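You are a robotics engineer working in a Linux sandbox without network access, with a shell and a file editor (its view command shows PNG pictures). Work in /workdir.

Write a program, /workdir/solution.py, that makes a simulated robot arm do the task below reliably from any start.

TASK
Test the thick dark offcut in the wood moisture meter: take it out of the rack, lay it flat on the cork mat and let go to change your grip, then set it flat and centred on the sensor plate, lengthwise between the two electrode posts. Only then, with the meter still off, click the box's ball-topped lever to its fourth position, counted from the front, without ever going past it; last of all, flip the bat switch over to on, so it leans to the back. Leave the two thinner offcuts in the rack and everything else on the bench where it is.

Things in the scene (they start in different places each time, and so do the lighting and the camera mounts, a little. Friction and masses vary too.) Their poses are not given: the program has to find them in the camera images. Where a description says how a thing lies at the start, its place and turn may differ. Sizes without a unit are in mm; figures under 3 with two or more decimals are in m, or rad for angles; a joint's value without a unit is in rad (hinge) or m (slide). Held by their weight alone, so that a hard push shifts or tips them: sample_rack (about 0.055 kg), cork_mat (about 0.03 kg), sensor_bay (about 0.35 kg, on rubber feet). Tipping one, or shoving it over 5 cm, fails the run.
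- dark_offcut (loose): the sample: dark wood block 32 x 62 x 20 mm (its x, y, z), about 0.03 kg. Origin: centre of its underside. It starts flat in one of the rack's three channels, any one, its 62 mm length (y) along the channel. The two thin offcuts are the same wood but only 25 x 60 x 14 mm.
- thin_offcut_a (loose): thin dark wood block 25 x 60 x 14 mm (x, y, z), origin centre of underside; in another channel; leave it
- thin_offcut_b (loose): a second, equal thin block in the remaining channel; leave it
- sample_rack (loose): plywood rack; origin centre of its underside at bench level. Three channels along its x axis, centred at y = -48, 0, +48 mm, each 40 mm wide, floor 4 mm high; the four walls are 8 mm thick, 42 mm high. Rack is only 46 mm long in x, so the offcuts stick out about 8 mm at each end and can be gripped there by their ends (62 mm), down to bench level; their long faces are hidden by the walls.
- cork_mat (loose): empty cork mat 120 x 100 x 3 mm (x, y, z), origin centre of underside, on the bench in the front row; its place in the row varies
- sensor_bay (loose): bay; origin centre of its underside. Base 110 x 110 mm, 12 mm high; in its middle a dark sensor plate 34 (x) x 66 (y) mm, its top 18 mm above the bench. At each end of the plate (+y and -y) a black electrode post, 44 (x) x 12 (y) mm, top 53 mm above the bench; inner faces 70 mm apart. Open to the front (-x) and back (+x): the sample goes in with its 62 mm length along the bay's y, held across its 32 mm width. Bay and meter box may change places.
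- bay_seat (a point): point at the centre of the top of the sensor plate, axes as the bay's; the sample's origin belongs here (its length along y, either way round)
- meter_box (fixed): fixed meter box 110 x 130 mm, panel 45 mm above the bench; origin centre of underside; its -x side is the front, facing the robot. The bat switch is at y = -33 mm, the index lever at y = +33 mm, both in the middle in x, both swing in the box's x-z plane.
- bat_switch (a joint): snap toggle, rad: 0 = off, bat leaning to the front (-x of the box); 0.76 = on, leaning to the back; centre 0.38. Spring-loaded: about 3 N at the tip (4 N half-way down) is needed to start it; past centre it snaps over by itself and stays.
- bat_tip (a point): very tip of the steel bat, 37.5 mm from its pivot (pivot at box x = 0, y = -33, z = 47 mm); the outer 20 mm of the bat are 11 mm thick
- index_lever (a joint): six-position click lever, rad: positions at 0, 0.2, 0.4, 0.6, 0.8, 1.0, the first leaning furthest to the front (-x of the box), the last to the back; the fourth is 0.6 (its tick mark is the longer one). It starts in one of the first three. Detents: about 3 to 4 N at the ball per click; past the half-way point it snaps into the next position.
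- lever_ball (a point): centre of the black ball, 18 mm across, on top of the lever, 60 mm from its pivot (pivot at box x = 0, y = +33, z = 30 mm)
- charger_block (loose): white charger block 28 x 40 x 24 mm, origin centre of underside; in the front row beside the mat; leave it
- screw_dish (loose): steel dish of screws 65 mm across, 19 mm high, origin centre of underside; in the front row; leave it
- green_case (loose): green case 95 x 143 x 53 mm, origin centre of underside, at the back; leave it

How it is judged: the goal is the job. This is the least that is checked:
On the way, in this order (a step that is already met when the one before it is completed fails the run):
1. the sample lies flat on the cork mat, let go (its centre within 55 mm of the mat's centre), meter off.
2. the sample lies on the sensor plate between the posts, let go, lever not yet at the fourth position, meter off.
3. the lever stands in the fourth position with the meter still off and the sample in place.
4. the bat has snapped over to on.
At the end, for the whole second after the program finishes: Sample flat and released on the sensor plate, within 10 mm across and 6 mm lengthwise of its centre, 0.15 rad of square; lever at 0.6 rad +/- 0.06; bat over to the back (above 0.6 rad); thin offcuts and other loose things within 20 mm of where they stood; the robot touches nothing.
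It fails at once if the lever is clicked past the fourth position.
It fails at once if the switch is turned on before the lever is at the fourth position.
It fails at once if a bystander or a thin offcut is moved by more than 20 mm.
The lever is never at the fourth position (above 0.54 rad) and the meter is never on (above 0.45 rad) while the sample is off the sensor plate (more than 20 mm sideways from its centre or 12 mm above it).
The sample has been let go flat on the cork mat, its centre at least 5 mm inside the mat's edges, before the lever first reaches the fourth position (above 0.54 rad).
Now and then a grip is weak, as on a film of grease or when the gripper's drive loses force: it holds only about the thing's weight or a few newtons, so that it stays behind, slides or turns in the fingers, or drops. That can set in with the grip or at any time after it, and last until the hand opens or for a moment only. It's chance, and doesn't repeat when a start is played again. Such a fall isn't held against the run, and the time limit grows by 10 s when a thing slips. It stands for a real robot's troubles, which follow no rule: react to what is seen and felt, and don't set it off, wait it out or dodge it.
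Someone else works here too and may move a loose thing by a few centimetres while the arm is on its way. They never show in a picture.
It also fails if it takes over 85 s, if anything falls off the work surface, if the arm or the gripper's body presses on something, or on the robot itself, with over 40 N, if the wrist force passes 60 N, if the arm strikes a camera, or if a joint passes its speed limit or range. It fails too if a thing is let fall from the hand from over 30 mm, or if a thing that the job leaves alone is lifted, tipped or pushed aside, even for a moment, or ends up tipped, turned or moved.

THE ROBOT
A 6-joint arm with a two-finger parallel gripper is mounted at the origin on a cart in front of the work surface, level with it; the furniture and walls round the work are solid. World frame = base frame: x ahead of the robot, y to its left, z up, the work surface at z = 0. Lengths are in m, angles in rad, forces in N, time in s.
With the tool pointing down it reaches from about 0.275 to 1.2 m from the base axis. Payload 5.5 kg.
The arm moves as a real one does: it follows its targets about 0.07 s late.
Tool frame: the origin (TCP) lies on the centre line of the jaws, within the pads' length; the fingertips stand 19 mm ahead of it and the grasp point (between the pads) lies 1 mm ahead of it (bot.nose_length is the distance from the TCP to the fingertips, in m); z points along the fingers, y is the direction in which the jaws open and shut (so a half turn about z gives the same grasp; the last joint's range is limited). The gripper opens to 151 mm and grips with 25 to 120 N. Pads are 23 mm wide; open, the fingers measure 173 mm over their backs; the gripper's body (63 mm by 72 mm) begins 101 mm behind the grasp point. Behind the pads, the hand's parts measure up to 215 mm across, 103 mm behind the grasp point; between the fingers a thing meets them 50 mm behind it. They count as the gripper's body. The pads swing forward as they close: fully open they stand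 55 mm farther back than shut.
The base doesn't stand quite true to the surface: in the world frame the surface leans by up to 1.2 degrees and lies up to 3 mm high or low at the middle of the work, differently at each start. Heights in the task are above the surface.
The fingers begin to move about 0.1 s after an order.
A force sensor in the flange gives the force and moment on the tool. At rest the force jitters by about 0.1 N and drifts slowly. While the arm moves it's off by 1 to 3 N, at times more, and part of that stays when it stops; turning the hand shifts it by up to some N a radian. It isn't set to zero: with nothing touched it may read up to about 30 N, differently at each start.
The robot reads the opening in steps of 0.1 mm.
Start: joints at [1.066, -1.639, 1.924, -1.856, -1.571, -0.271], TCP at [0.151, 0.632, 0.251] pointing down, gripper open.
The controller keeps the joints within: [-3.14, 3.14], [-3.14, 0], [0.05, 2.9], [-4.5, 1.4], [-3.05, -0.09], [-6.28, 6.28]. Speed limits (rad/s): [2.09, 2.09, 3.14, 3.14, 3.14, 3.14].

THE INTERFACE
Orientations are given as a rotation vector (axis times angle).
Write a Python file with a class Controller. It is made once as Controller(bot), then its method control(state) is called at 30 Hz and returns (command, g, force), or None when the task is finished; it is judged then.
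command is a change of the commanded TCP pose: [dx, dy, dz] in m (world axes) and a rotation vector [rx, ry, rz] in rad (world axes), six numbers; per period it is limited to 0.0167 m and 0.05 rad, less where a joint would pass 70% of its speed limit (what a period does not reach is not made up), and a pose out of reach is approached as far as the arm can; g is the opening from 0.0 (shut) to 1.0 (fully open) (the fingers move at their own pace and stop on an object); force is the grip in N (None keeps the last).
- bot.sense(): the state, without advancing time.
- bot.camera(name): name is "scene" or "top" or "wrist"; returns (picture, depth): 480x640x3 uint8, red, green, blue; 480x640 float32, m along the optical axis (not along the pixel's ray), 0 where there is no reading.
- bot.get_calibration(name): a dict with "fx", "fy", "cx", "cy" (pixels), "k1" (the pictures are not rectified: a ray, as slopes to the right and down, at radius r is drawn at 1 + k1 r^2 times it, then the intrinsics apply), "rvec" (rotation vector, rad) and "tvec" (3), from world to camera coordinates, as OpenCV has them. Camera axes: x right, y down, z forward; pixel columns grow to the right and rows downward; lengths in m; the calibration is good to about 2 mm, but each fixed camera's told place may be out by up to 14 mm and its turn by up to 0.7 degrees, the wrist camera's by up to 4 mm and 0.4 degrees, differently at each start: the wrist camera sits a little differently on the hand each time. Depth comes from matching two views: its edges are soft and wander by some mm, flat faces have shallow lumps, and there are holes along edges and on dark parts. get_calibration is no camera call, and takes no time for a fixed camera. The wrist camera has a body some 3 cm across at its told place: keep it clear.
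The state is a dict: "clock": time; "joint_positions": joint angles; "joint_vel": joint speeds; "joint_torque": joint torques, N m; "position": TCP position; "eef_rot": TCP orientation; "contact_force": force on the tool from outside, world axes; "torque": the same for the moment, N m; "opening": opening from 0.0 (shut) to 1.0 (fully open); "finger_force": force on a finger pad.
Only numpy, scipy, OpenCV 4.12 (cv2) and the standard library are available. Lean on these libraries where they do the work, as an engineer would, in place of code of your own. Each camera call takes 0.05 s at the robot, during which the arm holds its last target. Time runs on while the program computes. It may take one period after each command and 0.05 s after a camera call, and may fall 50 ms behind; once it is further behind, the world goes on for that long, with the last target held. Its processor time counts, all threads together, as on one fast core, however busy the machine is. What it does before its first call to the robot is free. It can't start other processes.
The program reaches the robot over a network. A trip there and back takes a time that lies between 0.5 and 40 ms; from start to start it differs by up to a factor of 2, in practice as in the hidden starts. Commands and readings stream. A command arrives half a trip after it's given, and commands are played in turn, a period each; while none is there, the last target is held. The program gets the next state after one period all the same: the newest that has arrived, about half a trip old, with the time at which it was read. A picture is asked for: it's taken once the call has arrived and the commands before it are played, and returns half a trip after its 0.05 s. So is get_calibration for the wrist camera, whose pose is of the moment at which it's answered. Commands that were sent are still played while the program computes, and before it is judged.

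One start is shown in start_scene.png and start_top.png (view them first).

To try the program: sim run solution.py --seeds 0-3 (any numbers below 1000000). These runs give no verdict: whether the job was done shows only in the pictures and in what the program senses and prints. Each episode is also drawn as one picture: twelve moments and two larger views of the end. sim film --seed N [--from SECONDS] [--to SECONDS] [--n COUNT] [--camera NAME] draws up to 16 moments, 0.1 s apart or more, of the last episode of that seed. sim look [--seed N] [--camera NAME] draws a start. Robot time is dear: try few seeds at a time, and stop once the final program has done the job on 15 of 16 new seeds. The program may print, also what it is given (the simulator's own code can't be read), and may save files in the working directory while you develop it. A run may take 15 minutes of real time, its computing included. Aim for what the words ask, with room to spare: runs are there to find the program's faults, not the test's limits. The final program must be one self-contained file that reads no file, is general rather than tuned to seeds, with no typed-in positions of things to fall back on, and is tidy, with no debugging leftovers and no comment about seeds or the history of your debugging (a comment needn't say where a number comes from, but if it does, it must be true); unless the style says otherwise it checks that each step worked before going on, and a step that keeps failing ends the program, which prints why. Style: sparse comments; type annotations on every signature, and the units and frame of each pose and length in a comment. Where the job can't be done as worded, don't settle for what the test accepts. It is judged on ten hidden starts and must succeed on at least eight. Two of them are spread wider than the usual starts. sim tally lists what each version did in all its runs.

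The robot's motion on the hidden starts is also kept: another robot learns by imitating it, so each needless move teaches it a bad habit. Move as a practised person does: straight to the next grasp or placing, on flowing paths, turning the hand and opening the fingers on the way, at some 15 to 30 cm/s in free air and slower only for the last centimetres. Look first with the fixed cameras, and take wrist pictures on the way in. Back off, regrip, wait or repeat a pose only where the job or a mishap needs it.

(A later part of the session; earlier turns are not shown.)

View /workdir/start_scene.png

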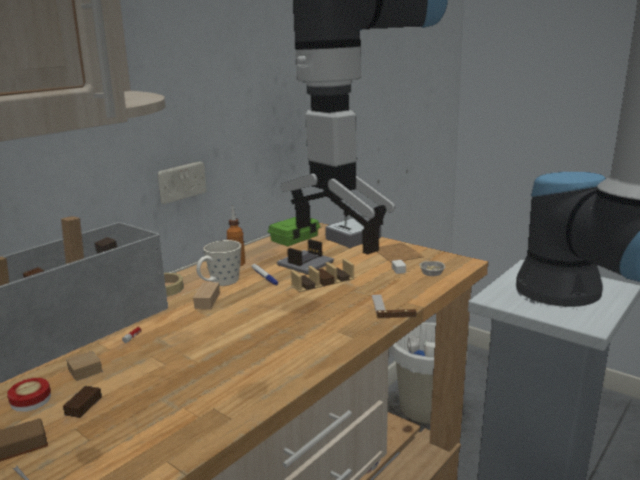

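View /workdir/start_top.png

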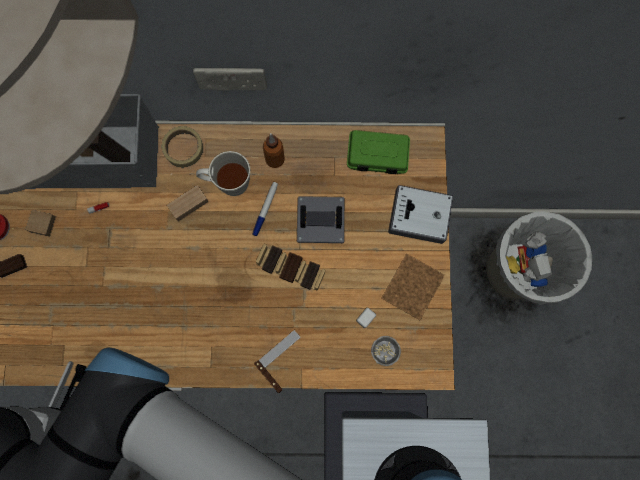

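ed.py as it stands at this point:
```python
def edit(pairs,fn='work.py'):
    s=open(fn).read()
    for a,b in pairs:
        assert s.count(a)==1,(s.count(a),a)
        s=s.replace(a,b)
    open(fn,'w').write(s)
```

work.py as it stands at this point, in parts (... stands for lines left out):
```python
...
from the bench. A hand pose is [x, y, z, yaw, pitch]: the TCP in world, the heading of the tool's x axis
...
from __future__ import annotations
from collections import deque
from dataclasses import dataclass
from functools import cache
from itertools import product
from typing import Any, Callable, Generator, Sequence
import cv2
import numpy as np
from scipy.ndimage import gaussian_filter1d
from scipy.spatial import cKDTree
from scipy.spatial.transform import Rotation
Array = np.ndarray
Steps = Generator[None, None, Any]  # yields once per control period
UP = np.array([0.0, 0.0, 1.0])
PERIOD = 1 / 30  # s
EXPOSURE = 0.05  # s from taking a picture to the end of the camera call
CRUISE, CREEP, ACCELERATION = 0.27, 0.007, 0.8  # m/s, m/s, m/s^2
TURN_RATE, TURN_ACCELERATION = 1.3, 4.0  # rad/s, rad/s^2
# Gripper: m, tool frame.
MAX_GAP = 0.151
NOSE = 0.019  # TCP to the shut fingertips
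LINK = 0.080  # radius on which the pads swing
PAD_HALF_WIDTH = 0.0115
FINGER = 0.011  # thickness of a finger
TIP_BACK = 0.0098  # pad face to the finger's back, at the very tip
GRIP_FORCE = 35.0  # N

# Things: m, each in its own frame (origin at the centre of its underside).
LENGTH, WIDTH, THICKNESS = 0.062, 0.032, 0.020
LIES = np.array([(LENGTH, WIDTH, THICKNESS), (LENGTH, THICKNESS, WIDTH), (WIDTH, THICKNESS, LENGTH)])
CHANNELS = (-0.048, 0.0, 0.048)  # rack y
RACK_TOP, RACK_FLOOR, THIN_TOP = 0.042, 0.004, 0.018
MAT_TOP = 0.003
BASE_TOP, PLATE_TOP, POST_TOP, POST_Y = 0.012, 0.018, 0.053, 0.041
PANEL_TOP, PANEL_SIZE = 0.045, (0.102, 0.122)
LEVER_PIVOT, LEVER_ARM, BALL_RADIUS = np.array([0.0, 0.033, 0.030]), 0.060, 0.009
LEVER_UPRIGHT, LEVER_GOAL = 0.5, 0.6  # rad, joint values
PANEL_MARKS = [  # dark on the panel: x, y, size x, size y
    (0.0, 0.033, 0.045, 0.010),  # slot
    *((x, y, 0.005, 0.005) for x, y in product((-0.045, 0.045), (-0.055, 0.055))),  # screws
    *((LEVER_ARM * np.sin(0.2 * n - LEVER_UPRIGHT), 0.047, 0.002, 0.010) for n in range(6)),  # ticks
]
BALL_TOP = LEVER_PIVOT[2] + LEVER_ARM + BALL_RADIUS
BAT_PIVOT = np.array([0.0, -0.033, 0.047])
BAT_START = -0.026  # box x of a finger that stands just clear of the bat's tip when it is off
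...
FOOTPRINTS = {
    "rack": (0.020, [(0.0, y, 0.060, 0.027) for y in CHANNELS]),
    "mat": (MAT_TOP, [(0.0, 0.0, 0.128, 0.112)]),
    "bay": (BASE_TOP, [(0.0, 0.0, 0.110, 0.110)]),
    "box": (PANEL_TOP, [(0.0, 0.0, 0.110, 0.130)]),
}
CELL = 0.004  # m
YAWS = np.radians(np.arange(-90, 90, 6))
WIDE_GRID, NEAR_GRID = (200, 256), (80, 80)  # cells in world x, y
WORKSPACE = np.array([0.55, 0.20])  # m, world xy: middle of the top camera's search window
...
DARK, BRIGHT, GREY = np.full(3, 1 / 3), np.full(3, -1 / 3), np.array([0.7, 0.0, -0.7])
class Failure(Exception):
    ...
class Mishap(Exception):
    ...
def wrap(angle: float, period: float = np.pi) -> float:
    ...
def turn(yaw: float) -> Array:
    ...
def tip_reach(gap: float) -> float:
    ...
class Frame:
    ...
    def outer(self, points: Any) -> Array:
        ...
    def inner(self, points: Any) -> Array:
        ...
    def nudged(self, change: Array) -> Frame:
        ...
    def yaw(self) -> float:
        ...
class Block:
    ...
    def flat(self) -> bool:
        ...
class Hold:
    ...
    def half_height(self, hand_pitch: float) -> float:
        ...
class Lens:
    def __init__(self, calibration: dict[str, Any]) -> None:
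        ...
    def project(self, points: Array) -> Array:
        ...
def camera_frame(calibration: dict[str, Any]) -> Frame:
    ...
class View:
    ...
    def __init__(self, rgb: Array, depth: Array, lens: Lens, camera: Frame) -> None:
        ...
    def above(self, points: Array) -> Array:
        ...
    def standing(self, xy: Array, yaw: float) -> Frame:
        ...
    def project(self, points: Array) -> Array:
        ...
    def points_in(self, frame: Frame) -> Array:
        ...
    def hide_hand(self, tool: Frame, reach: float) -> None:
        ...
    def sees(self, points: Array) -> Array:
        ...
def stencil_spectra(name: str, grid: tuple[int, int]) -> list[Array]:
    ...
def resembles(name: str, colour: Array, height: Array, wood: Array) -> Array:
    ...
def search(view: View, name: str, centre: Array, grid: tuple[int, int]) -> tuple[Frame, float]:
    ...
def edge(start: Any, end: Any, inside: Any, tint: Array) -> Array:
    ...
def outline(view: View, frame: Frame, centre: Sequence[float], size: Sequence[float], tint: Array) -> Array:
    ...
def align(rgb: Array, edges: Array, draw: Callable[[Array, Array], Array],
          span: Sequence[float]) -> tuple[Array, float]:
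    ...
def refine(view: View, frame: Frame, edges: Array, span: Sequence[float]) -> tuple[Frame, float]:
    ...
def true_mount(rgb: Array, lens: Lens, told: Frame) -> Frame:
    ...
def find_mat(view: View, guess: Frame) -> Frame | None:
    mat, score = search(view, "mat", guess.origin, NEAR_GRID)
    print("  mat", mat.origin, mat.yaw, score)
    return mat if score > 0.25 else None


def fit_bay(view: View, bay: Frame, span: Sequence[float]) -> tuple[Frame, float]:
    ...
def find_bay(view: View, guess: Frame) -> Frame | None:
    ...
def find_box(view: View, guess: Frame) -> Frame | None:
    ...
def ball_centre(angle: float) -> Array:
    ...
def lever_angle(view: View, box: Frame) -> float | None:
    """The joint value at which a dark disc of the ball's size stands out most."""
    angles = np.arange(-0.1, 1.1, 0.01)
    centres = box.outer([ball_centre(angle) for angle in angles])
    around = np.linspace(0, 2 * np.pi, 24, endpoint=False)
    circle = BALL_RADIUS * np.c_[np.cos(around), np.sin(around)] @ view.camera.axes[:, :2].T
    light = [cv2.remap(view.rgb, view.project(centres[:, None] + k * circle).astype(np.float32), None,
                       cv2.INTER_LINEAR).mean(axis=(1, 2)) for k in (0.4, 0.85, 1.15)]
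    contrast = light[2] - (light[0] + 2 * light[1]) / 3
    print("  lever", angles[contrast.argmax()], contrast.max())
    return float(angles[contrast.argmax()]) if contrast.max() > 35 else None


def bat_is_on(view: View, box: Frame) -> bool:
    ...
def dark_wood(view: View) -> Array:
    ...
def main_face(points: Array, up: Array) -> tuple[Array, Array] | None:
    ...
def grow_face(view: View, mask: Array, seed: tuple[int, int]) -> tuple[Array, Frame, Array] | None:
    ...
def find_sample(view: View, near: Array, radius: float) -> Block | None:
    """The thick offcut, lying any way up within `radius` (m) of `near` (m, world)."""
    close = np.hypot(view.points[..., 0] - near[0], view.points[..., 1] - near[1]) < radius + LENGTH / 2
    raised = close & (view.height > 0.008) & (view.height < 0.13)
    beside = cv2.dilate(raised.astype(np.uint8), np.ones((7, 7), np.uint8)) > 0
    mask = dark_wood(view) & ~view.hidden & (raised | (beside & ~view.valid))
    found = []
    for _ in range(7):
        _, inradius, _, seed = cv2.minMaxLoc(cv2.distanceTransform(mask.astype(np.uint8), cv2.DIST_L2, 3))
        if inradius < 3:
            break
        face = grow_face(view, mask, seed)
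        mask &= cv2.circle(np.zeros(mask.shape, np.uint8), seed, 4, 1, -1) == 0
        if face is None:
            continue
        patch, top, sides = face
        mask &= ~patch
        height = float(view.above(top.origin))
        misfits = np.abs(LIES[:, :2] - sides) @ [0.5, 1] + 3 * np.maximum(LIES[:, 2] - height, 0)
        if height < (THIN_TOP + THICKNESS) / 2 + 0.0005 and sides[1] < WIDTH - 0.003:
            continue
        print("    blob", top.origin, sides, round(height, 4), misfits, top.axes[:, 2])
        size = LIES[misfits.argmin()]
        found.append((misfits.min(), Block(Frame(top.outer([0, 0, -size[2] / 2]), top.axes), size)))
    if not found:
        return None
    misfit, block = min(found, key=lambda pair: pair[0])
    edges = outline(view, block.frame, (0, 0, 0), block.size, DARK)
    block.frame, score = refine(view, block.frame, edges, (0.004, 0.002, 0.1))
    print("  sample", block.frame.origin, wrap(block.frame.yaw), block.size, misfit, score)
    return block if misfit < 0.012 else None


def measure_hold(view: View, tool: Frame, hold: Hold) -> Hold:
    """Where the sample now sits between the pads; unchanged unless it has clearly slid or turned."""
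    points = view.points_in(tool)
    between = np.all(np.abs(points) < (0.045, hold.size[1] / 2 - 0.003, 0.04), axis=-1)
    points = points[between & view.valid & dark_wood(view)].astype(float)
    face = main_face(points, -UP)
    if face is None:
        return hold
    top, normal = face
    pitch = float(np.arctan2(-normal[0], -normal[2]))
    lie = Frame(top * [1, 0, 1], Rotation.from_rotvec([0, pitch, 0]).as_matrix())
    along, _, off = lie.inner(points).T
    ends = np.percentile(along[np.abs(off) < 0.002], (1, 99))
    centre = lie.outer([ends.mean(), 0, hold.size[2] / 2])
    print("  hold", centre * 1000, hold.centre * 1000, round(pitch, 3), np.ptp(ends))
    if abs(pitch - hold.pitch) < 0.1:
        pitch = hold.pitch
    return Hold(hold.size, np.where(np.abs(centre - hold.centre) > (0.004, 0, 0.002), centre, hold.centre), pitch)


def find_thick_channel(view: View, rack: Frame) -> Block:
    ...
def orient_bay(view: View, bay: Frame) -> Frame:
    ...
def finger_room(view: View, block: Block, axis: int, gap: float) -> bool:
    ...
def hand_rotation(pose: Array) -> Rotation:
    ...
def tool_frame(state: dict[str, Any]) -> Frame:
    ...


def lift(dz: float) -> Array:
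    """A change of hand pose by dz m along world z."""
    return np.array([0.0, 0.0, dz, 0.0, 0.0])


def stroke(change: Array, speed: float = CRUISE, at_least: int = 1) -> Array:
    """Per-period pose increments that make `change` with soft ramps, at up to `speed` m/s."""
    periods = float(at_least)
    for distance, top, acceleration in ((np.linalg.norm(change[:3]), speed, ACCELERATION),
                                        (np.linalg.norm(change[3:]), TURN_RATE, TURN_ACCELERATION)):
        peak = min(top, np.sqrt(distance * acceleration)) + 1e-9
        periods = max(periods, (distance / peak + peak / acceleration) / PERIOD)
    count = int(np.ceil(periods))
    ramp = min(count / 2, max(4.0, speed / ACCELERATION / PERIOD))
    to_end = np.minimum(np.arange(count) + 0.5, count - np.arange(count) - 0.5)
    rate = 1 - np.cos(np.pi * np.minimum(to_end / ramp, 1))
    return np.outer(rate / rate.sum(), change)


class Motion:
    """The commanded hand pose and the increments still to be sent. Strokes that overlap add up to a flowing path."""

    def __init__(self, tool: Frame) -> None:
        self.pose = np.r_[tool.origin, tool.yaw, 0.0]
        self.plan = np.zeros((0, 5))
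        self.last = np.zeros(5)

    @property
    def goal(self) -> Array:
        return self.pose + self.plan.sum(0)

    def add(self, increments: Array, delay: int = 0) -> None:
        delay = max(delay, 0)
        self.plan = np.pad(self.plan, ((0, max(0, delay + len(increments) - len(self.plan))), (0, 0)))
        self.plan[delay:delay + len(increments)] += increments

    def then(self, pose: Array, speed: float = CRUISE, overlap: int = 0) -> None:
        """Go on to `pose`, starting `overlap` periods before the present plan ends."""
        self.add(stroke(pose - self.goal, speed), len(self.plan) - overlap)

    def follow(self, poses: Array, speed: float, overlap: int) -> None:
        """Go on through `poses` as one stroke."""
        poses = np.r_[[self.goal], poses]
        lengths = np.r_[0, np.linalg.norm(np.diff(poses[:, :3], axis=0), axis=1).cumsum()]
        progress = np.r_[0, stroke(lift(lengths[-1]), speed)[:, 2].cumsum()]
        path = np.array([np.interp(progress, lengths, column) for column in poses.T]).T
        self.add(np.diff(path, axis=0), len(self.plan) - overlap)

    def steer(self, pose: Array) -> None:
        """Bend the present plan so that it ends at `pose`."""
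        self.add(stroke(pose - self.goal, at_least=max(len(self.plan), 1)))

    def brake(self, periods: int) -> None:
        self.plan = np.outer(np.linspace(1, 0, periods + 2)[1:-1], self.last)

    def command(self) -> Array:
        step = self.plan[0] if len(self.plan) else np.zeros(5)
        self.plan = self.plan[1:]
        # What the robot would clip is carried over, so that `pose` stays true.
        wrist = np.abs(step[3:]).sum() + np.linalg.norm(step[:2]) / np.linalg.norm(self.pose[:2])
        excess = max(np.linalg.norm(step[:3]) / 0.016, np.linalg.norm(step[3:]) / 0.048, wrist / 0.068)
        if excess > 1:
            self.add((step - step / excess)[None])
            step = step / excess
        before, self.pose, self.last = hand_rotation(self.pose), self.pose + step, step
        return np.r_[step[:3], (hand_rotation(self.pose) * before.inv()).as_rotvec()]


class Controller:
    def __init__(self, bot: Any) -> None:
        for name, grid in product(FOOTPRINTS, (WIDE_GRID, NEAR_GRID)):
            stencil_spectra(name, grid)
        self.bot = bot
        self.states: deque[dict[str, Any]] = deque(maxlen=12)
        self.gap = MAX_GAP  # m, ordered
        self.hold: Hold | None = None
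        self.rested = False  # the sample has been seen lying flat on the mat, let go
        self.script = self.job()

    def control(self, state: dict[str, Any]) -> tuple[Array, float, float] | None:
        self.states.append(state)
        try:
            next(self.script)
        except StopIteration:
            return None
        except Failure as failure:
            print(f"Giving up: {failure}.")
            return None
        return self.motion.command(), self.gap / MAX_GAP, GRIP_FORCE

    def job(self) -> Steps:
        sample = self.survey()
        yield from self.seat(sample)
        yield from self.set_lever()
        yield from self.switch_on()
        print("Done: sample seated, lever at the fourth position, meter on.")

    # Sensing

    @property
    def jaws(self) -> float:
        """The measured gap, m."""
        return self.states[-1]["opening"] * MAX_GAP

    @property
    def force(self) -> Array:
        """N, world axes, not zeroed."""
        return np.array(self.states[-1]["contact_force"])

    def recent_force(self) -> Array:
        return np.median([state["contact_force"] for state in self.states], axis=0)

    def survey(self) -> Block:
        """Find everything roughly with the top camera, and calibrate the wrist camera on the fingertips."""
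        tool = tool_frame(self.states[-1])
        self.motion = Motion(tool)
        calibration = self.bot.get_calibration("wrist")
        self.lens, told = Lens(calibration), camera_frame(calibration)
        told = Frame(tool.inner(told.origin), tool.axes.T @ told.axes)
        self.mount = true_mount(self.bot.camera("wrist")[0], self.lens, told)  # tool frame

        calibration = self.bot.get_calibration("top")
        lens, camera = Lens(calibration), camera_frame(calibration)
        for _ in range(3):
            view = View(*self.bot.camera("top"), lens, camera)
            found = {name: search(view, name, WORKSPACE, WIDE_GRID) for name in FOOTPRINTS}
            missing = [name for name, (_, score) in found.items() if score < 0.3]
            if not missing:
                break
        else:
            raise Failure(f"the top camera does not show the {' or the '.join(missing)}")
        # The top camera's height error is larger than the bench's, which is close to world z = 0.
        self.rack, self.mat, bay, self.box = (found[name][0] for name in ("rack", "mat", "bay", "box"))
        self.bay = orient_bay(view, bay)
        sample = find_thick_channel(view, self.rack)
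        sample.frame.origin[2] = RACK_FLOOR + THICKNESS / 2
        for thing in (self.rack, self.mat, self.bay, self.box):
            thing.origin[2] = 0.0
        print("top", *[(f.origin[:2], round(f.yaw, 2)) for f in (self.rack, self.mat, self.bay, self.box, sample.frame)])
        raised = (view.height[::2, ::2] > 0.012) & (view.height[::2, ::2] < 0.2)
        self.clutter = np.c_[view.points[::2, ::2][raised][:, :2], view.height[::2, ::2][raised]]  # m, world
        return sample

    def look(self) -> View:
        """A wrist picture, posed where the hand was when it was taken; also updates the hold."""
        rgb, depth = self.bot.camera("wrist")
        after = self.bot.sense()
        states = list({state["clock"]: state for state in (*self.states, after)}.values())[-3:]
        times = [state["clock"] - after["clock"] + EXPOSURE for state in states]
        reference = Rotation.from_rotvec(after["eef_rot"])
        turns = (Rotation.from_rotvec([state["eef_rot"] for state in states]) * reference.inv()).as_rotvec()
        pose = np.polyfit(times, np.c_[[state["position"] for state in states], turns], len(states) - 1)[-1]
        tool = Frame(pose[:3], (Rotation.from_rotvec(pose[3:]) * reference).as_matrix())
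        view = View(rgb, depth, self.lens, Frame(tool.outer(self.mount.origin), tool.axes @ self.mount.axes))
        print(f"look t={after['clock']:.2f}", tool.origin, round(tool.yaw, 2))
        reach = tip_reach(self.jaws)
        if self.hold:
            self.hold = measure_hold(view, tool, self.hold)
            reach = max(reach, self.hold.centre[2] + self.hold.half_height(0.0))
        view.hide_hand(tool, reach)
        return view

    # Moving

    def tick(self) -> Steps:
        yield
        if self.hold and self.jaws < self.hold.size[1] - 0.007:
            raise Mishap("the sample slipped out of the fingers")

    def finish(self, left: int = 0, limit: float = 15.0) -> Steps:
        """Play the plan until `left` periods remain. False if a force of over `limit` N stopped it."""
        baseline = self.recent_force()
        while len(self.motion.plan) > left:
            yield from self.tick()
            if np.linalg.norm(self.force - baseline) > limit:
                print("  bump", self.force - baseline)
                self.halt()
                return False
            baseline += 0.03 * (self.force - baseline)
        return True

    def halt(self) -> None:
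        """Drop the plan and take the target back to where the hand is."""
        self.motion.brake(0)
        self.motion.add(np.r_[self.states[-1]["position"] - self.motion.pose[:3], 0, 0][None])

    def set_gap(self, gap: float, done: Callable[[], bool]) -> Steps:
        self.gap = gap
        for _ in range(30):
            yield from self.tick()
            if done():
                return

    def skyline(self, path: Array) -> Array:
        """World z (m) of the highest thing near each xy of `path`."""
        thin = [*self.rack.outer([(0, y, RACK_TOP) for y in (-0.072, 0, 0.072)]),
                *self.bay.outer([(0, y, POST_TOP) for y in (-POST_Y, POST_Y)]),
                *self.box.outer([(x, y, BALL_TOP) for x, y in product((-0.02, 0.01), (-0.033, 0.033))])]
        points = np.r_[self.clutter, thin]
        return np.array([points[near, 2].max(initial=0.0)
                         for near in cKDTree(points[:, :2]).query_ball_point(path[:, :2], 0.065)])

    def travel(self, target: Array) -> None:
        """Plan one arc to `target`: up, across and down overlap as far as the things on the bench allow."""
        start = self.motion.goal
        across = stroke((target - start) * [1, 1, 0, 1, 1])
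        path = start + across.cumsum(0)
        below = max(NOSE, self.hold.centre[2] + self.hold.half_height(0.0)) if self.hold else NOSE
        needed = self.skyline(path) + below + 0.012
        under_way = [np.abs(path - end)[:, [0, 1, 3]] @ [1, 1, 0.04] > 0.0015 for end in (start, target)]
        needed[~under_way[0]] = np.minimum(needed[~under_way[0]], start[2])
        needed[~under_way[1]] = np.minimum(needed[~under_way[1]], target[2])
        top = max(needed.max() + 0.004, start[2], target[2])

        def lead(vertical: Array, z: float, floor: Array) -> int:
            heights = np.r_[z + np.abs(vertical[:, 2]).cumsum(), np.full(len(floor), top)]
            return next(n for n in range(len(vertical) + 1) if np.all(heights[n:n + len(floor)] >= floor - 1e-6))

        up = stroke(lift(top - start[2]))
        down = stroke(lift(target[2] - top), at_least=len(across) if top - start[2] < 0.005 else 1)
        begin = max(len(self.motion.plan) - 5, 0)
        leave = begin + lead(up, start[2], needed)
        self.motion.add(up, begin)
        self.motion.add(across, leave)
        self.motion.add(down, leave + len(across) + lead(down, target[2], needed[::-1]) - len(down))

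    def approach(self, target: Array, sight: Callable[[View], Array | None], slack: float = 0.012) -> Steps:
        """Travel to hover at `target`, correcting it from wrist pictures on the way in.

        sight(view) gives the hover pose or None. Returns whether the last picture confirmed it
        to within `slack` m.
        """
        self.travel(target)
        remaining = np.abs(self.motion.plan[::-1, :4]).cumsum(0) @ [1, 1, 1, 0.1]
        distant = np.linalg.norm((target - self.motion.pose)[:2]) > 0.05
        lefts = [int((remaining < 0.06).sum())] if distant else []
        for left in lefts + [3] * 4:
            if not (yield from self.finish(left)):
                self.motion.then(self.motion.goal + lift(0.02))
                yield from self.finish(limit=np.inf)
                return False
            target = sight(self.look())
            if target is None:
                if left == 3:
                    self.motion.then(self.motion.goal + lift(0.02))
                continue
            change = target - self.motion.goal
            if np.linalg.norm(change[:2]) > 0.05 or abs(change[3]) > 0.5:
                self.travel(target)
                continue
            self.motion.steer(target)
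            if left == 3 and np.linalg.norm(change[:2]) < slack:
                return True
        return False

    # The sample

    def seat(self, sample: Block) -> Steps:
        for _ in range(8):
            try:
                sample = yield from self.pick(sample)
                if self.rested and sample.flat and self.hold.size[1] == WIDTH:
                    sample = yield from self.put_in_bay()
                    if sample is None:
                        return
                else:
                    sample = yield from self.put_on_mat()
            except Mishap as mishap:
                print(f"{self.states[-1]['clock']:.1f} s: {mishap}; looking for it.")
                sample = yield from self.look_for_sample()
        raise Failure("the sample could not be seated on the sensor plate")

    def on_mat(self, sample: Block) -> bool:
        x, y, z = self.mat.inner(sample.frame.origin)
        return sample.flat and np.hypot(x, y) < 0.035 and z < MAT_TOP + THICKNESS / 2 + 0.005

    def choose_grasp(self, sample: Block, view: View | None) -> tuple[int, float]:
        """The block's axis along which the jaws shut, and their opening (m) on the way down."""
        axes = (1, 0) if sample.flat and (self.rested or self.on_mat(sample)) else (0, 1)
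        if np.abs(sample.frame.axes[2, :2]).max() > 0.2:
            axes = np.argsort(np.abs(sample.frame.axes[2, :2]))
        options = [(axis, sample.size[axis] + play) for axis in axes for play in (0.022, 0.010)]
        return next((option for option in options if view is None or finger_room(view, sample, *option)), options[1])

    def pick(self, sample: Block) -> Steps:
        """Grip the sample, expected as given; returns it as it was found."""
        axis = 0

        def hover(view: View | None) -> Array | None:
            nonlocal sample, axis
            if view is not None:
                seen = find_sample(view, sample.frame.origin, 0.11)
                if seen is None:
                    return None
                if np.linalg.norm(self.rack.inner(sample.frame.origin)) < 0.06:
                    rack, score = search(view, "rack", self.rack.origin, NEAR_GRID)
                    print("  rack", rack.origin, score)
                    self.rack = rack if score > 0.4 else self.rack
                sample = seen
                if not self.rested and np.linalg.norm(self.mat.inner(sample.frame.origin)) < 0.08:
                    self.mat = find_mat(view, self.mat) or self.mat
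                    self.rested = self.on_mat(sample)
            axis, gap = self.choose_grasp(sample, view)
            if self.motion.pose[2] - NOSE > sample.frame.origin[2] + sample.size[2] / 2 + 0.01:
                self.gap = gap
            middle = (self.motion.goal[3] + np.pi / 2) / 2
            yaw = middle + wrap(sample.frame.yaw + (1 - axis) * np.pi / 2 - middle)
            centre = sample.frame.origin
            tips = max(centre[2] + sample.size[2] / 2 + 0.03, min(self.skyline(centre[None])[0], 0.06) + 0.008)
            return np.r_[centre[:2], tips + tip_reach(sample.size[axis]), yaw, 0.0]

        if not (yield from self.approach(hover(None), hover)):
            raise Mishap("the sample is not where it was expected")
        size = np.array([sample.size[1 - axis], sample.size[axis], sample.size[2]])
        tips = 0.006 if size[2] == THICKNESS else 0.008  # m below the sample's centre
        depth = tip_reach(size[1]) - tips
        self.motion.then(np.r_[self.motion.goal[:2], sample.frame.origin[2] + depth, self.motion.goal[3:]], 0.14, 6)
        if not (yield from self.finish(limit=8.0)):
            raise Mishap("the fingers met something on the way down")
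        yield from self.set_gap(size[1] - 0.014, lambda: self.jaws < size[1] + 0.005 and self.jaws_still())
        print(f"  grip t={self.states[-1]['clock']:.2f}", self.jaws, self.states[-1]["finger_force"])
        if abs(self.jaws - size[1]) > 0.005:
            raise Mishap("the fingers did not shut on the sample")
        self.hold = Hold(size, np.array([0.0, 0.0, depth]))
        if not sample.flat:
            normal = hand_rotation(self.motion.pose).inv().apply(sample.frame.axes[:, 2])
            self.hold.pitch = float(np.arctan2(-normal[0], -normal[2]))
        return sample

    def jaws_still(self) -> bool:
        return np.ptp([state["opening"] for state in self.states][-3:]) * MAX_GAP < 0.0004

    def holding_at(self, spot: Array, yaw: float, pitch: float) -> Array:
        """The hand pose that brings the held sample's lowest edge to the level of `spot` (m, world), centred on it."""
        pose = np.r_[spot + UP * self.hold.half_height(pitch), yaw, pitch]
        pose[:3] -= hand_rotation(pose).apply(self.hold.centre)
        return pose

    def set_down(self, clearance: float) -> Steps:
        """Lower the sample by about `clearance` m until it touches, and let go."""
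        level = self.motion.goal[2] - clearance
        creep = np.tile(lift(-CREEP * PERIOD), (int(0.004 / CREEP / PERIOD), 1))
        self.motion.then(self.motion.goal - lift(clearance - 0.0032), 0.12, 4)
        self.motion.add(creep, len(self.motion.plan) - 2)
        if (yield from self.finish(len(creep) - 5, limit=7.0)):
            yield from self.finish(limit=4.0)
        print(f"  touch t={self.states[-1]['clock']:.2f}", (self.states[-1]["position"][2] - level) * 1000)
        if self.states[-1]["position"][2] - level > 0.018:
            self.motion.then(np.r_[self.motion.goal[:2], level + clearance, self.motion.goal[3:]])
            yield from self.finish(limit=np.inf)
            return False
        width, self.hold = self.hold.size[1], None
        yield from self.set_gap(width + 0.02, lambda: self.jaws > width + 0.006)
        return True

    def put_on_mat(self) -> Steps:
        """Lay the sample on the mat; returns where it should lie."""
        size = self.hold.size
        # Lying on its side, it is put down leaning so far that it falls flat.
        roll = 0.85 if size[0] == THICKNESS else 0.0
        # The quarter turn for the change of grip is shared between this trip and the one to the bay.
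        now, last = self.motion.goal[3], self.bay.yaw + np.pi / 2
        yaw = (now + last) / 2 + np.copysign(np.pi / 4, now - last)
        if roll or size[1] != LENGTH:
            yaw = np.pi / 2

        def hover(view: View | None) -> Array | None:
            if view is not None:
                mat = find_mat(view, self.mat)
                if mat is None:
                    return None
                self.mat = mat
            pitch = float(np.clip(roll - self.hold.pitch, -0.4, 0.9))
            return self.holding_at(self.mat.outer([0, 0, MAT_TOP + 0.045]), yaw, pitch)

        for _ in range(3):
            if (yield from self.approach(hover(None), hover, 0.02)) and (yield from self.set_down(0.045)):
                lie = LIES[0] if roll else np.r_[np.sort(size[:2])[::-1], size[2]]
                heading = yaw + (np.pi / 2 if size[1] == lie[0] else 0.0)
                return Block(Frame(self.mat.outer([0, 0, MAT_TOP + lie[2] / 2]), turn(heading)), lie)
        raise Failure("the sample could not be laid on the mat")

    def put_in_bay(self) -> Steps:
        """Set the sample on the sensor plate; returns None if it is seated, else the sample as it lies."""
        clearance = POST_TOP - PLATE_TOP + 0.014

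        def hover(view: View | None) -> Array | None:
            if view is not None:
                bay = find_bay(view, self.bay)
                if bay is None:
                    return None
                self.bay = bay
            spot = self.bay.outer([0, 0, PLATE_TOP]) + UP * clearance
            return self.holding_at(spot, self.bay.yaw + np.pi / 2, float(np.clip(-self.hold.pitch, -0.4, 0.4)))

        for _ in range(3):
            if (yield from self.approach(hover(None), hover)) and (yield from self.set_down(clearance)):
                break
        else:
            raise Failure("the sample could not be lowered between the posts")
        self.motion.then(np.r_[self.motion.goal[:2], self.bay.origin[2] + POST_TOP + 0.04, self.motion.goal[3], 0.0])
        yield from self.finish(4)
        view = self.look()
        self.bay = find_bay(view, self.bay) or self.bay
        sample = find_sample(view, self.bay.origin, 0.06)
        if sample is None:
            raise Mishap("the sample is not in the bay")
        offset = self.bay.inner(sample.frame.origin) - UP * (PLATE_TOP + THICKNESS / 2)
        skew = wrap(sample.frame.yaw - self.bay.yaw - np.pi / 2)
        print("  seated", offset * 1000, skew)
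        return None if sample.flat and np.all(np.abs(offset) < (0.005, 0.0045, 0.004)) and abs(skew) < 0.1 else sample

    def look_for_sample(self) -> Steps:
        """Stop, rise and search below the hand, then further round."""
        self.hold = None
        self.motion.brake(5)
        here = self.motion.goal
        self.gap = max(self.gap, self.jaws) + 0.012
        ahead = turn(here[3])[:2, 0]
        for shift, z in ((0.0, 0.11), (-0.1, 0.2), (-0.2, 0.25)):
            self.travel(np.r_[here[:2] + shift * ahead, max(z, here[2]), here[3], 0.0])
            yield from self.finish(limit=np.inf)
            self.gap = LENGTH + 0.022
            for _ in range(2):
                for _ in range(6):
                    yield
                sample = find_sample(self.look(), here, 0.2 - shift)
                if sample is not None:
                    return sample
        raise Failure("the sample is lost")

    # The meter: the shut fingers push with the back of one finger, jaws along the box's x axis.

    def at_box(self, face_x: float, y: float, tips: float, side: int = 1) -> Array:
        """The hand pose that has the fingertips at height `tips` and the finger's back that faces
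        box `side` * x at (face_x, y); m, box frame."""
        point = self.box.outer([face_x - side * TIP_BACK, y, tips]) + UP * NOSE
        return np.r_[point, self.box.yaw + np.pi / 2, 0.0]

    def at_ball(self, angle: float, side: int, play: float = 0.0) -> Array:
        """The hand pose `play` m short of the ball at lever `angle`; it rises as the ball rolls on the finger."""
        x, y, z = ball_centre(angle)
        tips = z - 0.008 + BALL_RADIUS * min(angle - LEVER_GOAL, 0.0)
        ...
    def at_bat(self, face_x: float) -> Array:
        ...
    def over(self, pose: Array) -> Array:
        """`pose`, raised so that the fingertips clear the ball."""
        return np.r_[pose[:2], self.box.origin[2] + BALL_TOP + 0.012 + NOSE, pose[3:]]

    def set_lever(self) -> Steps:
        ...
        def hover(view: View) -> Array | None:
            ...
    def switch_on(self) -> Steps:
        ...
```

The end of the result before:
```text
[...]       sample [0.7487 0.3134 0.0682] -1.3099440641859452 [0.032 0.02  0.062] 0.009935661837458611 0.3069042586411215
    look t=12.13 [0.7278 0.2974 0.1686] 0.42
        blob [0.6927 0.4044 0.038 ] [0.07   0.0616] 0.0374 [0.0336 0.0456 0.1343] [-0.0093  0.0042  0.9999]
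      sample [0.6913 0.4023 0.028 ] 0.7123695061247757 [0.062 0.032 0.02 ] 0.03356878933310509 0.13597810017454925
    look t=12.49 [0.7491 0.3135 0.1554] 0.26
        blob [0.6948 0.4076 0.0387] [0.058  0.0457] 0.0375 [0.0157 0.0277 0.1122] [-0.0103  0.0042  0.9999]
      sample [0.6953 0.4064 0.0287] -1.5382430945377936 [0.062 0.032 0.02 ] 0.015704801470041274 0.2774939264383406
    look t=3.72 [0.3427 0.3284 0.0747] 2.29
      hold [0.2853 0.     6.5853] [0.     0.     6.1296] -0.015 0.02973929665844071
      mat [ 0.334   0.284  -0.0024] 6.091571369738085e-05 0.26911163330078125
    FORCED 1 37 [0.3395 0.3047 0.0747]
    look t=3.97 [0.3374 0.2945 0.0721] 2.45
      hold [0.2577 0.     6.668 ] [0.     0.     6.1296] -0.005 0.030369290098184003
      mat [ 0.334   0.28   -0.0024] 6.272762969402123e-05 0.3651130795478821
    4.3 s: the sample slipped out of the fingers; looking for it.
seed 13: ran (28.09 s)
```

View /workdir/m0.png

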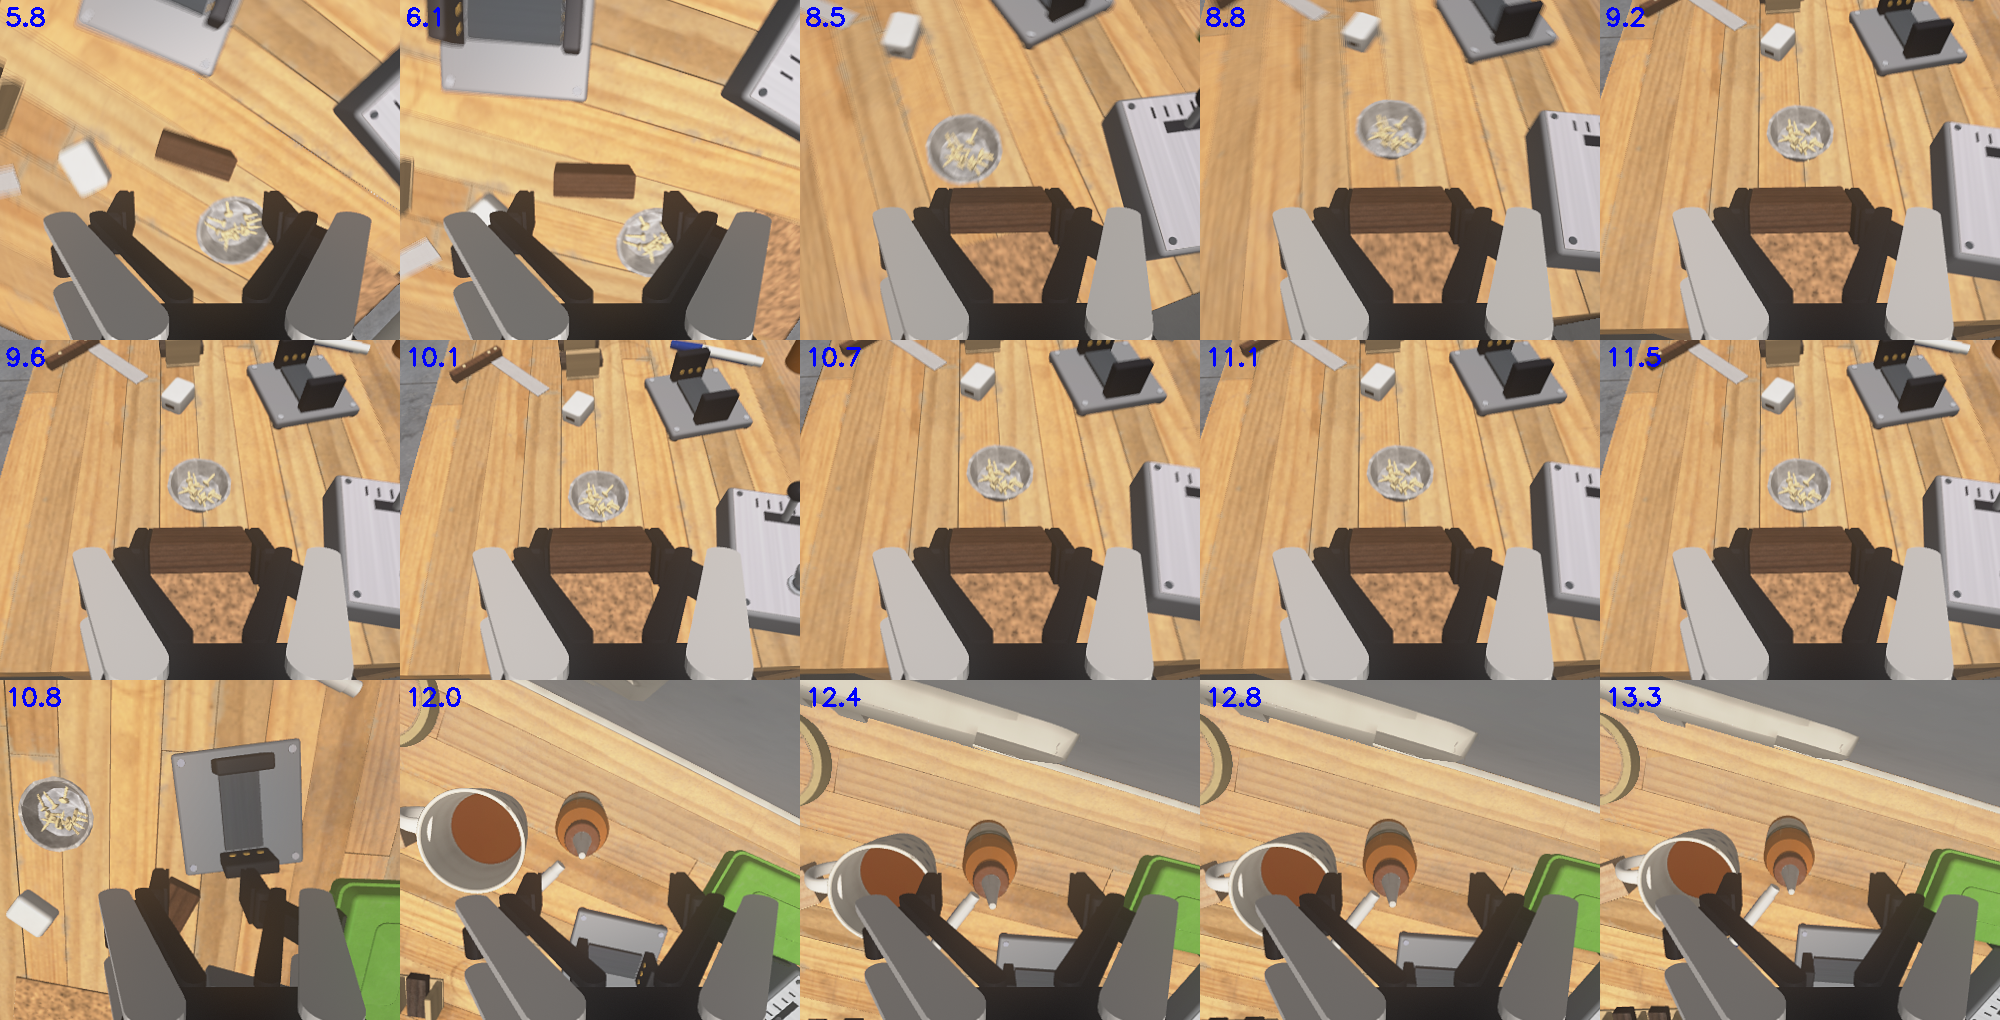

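```bash
cd /workdir; python3 - <<'E'
from ed import edit
edit([
("GRIP_FORCE = 35.0","GRIP_FORCE = 25.0"),
("score > 0.25 else None\n\n\ndef fit_bay","score > 0.24 else None\n\n\ndef fit_bay"),
("contrast.max() > 35","contrast.max() > 50"),
('''    if not found:
        return None
    misfit, block = min(found, key=lambda pair: pair[0])
    edges = outline(view, block.frame, (0, 0, 0), block.size, DARK)
    block.frame, score = refine(view, block.frame, edges, (0.004, 0.002, 0.1))
    print("  sample", block.frame.origin, wrap(block.frame.yaw), block.size, misfit, score)
    return block if misfit < 0.012 else None
''','''    for misfit, block in sorted((pair for pair in found if pair[0] < 0.012), key=lambda pair: pair[0]):
        edges = outline(view, block.frame, (0, 0, 0), block.size, DARK)
        block.frame, score = refine(view, block.frame, edges, (0.004, 0.002, 0.1))
        print("  sample", block.frame.origin, wrap(block.frame.yaw), block.size, misfit, score)
        if score > 0.2 + 20 * misfit:
            return block
    return None
'''),
("abs(pitch - hold.pitch) < 0.1","abs(pitch - hold.pitch) < 0.06"),
("(np.linalg.norm(change[3:]), TURN_RATE","(np.linalg.norm(change[3:] * [1, 2]), TURN_RATE"),
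("self.hold.size[1] - 0.007","self.hold.size[1] - 0.004"),
("below + 0.012","below + 0.015"),
("[:, [0, 1, 3]] @ [1, 1, 0.04]"," @ [1, 1, 0, 0.04, 0.04]"),
('''tuple[int, float]:
        """The block's axis along which the jaws shut, and their opening (m) on the way down."""''','''tuple[int, float, bool]:
        """The block's axis along which the jaws shut, their opening (m) on the way down, and whether it is free."""'''),
('''        return next((option for option in options if view is None or finger_room(view, sample, *option)), options[1])
''','''        free = [option for option in options if view is None or finger_room(view, sample, *option)]
        return (*free[0], True) if free else (*options[1], False)
'''),
("        axis = 0\n","        axis, free = 0, True\n"),
("nonlocal sample, axis","nonlocal sample, axis, free"),
("axis, gap = self.choose","axis, gap, free = self.choose"),
('''        self.motion.then(np.r_[self.motion.goal[:2], sample.frame.origin[2] + depth, self.motion.goal[3:]], 0.14, 6)
''','''        self.motion.then(at_level(self.motion.goal, sample.frame.origin[2] + depth), 0.12 if free else 0.025, 6)
'''),
('''def stroke(''','''def at_level(pose: Array, z: float) -> Array:
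    """The hand pose with its TCP at world z (m)."""
    return np.r_[pose[:2], z, pose[3:]]


def stroke('''),
("np.r_[pose[:2], self.box.origin[2] + BALL_TOP + 0.012 + NOSE, pose[3:]]","at_level(pose, self.box.origin[2] + BALL_TOP + 0.012 + NOSE)"),
('''    def set_down(self, clearance: float) -> Steps:
        """Lower the sample by about `clearance` m until it touches, and let go."""
        level = self.motion.goal[2] - clearance
''','''    def set_down(self, spot: Array, clearance: float, lean: float = 0.0) -> Steps:
        """Lower the sample from `clearance` m over `spot` (m, world) until it touches, and let go.

        The hand tilts so that the sample comes down at the angle `lean`. False if it struck something too early.
        """
        pitch = float(np.clip(lean - self.hold.pitch, -0.4, max(0.4, lean)))
        if pitch:
            self.motion.then(self.holding_at(spot + UP * clearance, self.motion.goal[3], pitch))
        level = self.motion.goal[2] - clearance
'''),
("clearance - 0.0032), 0.12, 4)","clearance - 0.0032), 0.10, 4)"),
("np.r_[self.motion.goal[:2], level + clearance, self.motion.goal[3:]]","at_level(self.motion.goal, level + clearance)"),
("def holding_at(self, spot: Array, yaw: float, pitch: float)","def holding_at(self, spot: Array, yaw: float, pitch: float = 0.0)"),
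('''            pitch = float(np.clip(roll - self.hold.pitch, -0.4, 0.9))
            return self.holding_at(self.mat.outer([0, 0, MAT_TOP + 0.045]), yaw, pitch)

        for _ in range(3):
            if (yield from self.approach(hover(None), hover, 0.02)) and (yield from self.set_down(0.045)):
''','''            return self.holding_at(self.mat.outer([0, 0, MAT_TOP]) + UP * clearance, yaw)

        for _ in range(3):
            if ((yield from self.approach(hover(None), hover, 0.02))
                    and (yield from self.set_down(self.mat.outer([0, 0, MAT_TOP]), clearance, roll))):
'''),
('''        size = self.hold.size
        # Lying''','''        size, clearance = self.hold.size, 0.045
        # Lying'''),
('''            spot = self.bay.outer([0, 0, PLATE_TOP]) + UP * clearance
            return self.holding_at(spot, self.bay.yaw + np.pi / 2, float(np.clip(-self.hold.pitch, -0.4, 0.4)))

        for _ in range(3):
            if (yield from self.approach(hover(None), hover)) and (yield from self.set_down(clearance)):
''','''            return self.holding_at(self.bay.outer([0, 0, PLATE_TOP]) + UP * clearance, self.bay.yaw + np.pi / 2)

        for _ in range(3):
            if ((yield from self.approach(hover(None), hover))
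                    and (yield from self.set_down(self.bay.outer([0, 0, PLATE_TOP]), clearance))):
'''),
('''        self.motion.then(np.r_[self.motion.goal[:2], self.bay.origin[2] + POST_TOP + 0.04, self.motion.goal[3], 0.0])
''','''        self.travel(np.r_[self.motion.goal[:2], self.bay.origin[2] + POST_TOP + 0.04, self.motion.goal[3], 0.0])
'''),
])
s=open('work.py').read()
a=s.index("    def look_for_sample");b=s.index("    # The meter:")
s=s[:a]+'''    def look_for_sample(self) -> Steps:
        """Stop, rise and search below the hand, then from further off, where the hand hides less."""
        self.hold = None
        thrown = np.linalg.norm(self.motion.last[:2]) > 0.002
        x, y, z, yaw, _ = here = self.motion.pose
        if self.motion.last[2] < 0 and not thrown:
            self.halt()
        else:
            self.motion.brake(5)
        self.gap = max(self.gap, self.jaws) + 0.02
        lookouts = [(x, y, max(z, 0.09), yaw), (max(x, 0.33), y - 0.08, 0.16, np.pi / 2),
                    (max(x, 0.33), y - 0.2, 0.25, np.pi / 2)]
        for lookout in lookouts[int(thrown):]:
            self.travel(np.r_[lookout, 0.0])
            yield from self.finish(10, limit=np.inf)
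            self.gap = LENGTH + 0.022
            yield from self.finish(limit=np.inf)
            for _ in range(2):
                sample = find_sample(self.look(), here, 0.06 + lookout[2])
                if sample is not None:
                    return sample
                for _ in range(8):
                    yield
        raise Failure("the sample is lost")

'''+s[b:]
open('work.py','w').write(s)
E
sed -i 's/s.left=5/s.left=3/' drop.py
cat work.py dbg.py > d.py; cat d.py drop.py > dd.py;  sim run dd.py --seeds 12,14,15,18,19,20 > o2.txt || sim run dd.py --seeds 12-15 > o2.txt; grep -E "^seed|peaks|grip|touch|bump|seated|Done|Giv|looking|KEY|Error|FORCED|sample" o2.txt | cut -c1-190
```

```text
seed 12: ran (16.88 s)
  peaks (forces smoothed over 0.04 s; joint_speed as a share of its limit): {'wrist_N': 7.99, 'joint_speed': 0.54}
      sample [0.3566 0.4492 0.0124] 0.13722686134349327 [0.062 0.032 0.02 ] 0.0008597978502511983 0.45725015401856084
      sample [0.3596 0.4482 0.0111] 0.14368233977371103 [0.062 0.032 0.02 ] 0.001790800049901009 0.4515292388069833
      grip t=2.60 0.061281167108753316 27.122940123081207
    FORCED 1 37 [0.3402 0.3046 0.0773]
    4.2 s: the sample slipped out of the fingers; looking for it.
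      sample [0.3233 0.2935 0.0106] 0.8505962733888586 [0.062 0.032 0.02 ] 0.001003110945224761 0.7032099034505493
      sample [0.3227 0.2946 0.0108] 0.8507458025808683 [0.062 0.032 0.02 ] 0.0019182440936565404 0.6923235105542239
      grip t=7.19 0.03091294429708223 24.702601432800293
      bump [-1.0007  1.1072  5.1511]
      touch t=10.16 0.6295149573628117
      sample [0.616  0.0757 0.0319] -1.4993676435970054 [0.062 0.032 0.02 ] 0.003137322992086411 0.48827267670764785
      seated [-0.9588  0.9173  0.6963] -0.004510517308241591
    Done: sample seated, lever at the fourth position, meter on.
    KEY 77549
seed 14: ran (21.73 s)
  peaks (forces smoothed over 0.04 s; joint_speed as a share of its limit): {'wrist_N': 11.86, 'joint_speed': 0.51}
      sample [0.4121 0.5016 0.0099] 0.3215917579154768 [0.062 0.032 0.02 ] 0.003202254801988602 0.394848148048548
      sample [0.4117 0.5025 0.0111] 0.31653819279510365 [0.062 0.032 0.02 ] 0.0007407040446996693 0.3869973766975555
      grip t=2.83 0.061281167108753316 26.850939989089966
      bump [-1.728   0.8968  9.389 ]
      touch t=6.58 0.6412723260100089
      sample [ 0.4334 -0.0402  0.014 ] 1.0524327743558652 [0.062 0.032 0.02 ] 0.0009310142248868947 0.6280753400975736
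      grip t=9.28 0.030776763925729443 25.077739655971527
    FORCED 2 22 [0.4794 0.0339 0.097 ]
    10.3 s: the sample slipped out of the fingers; looking for it.
      sample [0.5427 0.1033 0.0109] 1.1392469935917053 [0.062 0.032 0.02 ] 0.001626952469348908 0.6738844847862719
      sample [0.542  0.1044 0.0097] 1.1323247488390975 [0.062 0.032 0.02 ] 0.0017289192527532582 0.6754533515306278
      sample [0.5424 0.1034 0.0114] 1.1284629216753879 [0.062 0.032 0.02 ] 0.0018789590448141102 0.6734034749277449
      grip t=12.79 0.030776763925729443 25.95944255590439
      bump [-1.1693 -0.1994  5.8113]
      touch t=15.02 1.1155533366815698
      sample [0.5966 0.213  0.0287] -1.3798188870085255 [0.062 0.032 0.02 ] 0.002625468105077744 0.39307064266003106
      seated [-0.6049  1.8328  0.685 ] 0.005508346975045431
    Done: sample seated, lever at the fourth position, meter on.
    KEY 120961
seed 15: stopped at 9.59 s: the force at the wrist passed 60 N (9.59 s)
  peaks (forces smoothed over 0.04 s; joint_speed as a share of its limit): {'wrist_N': 60.48, 'joint_speed': 0.5}
      sample [0.4139 0.4168 0.0126] 0.09461435456901768 [0.062 0.032 0.02 ] 0.002841429948806762 0.29270678764426034
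      sample [0.4115 0.4189 0.0131] 0.059734795350578906 [0.062 0.032 0.02 ] 0.001610097393393517 0.3787730062590246
      grip t=2.87 0.061281167108753316 26.961657106876373
    FORCED 1 36 [0.4149 0.2732 0.0787]
    4.3 s: the sample slipped out of the fingers; looking for it.
      sample [0.4875 0.1795 0.005 ] -0.38130876729489227 [0.062 0.032 0.02 ] 0.0016975363940000543 0.7104315698032065
      sample [0.4909 0.1872 0.0043] -0.4111464730571299 [0.062 0.032 0.02 ] 0.007338781759142876 0.43526265782757045
      sample [0.4878 0.1815 0.0059] -0.3815346268239992 [0.062 0.032 0.02 ] 0.0014101089090108876 0.6809959139768446
      sample [0.4862 0.1812 0.006 ] -0.39940014137978785 [0.062 0.032 0.02 ] 0.0006179836690425877 0.6949046484717684
seed 18: ran (20.7 s)
  peaks (forces smoothed over 0.04 s; joint_speed as a share of its limit): {'wrist_N': 13.12, 'joint_speed': 0.54}; upsets: ['cork_mat was moved 35 mm at 2.0 s']
      sample [0.3862 0.2573 0.0135] -0.14256103341799964 [0.062 0.032 0.02 ] 0.0017416560202836995 0.43837254651327556
      sample [0.387  0.2576 0.0133] -0.1620598805103448 [0.062 0.032 0.02 ] 0.0008109288066625586 0.44146106496869364
      grip t=3.32 0.061281167108753316 26.74266904592514
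      bump [-3.4367  0.373   7.8677]
      touch t=5.95 0.8655013796745464
      sample [0.4455 0.1319 0.0129] 0.6016736657623625 [0.062 0.032 0.02 ] 0.0022957072705030446 0.6404356756204971
      grip t=8.71 0.030776763925729443 25.307118594646454
    FORCED 2 5 [0.4456 0.1319 0.0243]
    9.1 s: the sample slipped out of the fingers; looking for it.
      sample [0.4465 0.1305 0.0128] 0.6028107494271557 [0.062 0.032 0.02 ] 0.0024985865801572804 0.6210892913468596
      sample [0.4458 0.131  0.0129] 0.6110257459067365 [0.062 0.032 0.02 ] 0.001003955408930779 0.6317343784096131
      sample [0.4453 0.1309 0.0124] 0.5996212684658251 [0.062 0.032 0.02 ] 0.001429900363087655 0.6285902741122701
      grip t=12.26 0.03091294429708223 25.272498428821564
      bump [-0.6548  0.3162  5.4225]
      touch t=14.42 0.9168894476497824
      sample [0.5696 0.2079 0.0302] 1.3613530430179495 [0.062 0.032 0.02 ] 0.0028922920227050786 0.38241227402046624
      seated [-0.2328  1.1412  0.6452] -0.009124622452466147
    Done: sample seated, lever at the fourth position, meter on.
    KEY 104333
seed 19: ran (25.39 s)
  peaks (forces smoothed over 0.04 s; joint_speed as a share of its limit): {'wrist_N': 9.7, 'joint_speed': 0.54}
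      sample [0.3866 0.4239 0.0141] 0.10979601286489182 [0.062 0.032 0.02 ] 0.0023037799745798115 0.35572239976220654
      sample [0.3852 0.4231 0.0134] 0.10303505901189647 [0.062 0.032 0.02 ] 0.001758620992302895 0.4156331916642379
      grip t=2.73 0.061281167108753316 26.679752469062805
      bump [-1.4503 -0.2041  4.4178]
      touch t=5.49 -0.19581658901206972
      sample [0.4369 0.2371 0.0116] 0.7136937192428388 [0.062 0.032 0.02 ] 0.0015098945349454884 0.6716246023531265
      grip t=8.18 0.03091294429708223 25.152230858802795
    FORCED 2 10 [0.4392 0.2371 0.0394]
    8.8 s: the sample slipped out of the fingers; looking for it.
      sample [0.5121 0.2555 0.012 ] 1.1429964023462476 [0.062 0.032 0.02 ] 0.002491301774978638 0.6964804073753306
      sample [0.5106 0.2559 0.0119] 1.1456458459332857 [0.062 0.032 0.02 ] 0.004804258152842522 0.5782662158334345
      sample [0.5108 0.2555 0.0118] 1.1658553648572214 [0.062 0.032 0.02 ] 0.0016809263378381734 0.6893784462454834
      grip t=12.58 0.061417347480106105 25.86165901963402
      bump [-1.5413 -0.5774  6.4534]
      touch t=14.24 2.2424907542704617
      sample [0.4378 0.2318 0.0116] 1.2368214735100045 [0.062 0.032 0.02 ] 0.0007127513289451604 0.6621235097433207
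      grip t=16.89 0.030776763925729443 25.393215715885162
      bump [-1.8698  0.2427  7.1032]
      touch t=18.92 1.0211381185034618
      sample [0.5886 0.228  0.0297] 1.3327054481211338 [0.062 0.032 0.02 ] 0.0030983024388551716 0.42903817925252064
      seated [ 0.3648 -1.5543  0.6875] 0.003985285031339991
    Done: sample seated, lever at the fourth position, meter on.
    KEY 79658
seed 20: ran (16.03 s)
  peaks (forces smoothed over 0.04 s; joint_speed as a share of its limit): {'wrist_N': 8.0, 'joint_speed': 0.57}; upsets: ['cork_mat was moved 26 mm at 1.4 s']
      sample [0.3961 0.4078 0.012 ] 0.016505527190739055 [0.062 0.032 0.02 ] 0.001791994005441666 0.39684383096865433
      sample [0.3965 0.4071 0.0127] 0.009926082798037639 [0.062 0.032 0.02 ] 0.0010962159484624867 0.4074393679027487
      grip t=2.83 0.06114498673740053 26.607893407344818
    FORCED 1 34 [0.3906 0.2742 0.0802]
    4.2 s: the sample slipped out of the fingers; looking for it.
      sample [0.3944 0.2149 0.013 ] 0.8384570353578429 [0.062 0.032 0.02 ] 0.0029294648319482808 0.5999189216130141
      sample [0.3932 0.215  0.0135] 0.833485391402597 [0.062 0.032 0.02 ] 0.0018552848249673848 0.6036055329350375
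      sample [0.3934 0.2154 0.0133] 0.8369039637224933 [0.062 0.032 0.02 ] 0.002301202073693276 0.6054337864143279
      grip t=7.13 0.030776763925729443 25.00448226928711
      bump [-0.49    0.2412  5.4659]
      touch t=9.57 1.336103118521892
      sample [0.6151 0.1689 0.0316] 1.5448127336619417 [0.062 0.032 0.02 ] 0.0032942620217800145 0.3841033471262566
      seated [-0.8191 -0.8943  0.5978] 0.0014621668317094105
    Done: sample seated, lever at the fourth position, meter on.
    KEY 208445
seed 12 drawn, picture: /workdir/pics/film_52_12.png
seed 14 drawn, picture: /workdir/pics/film_52_14.png
seed 15 drawn, picture: /workdir/pics/film_52_15.png
seed 18 drawn, picture: /workdir/pics/film_52_18.png
seed 19 drawn, picture: /workdir/pics/film_52_19.png
seed 20 drawn, picture: /workdir/pics/film_52_20.png
```

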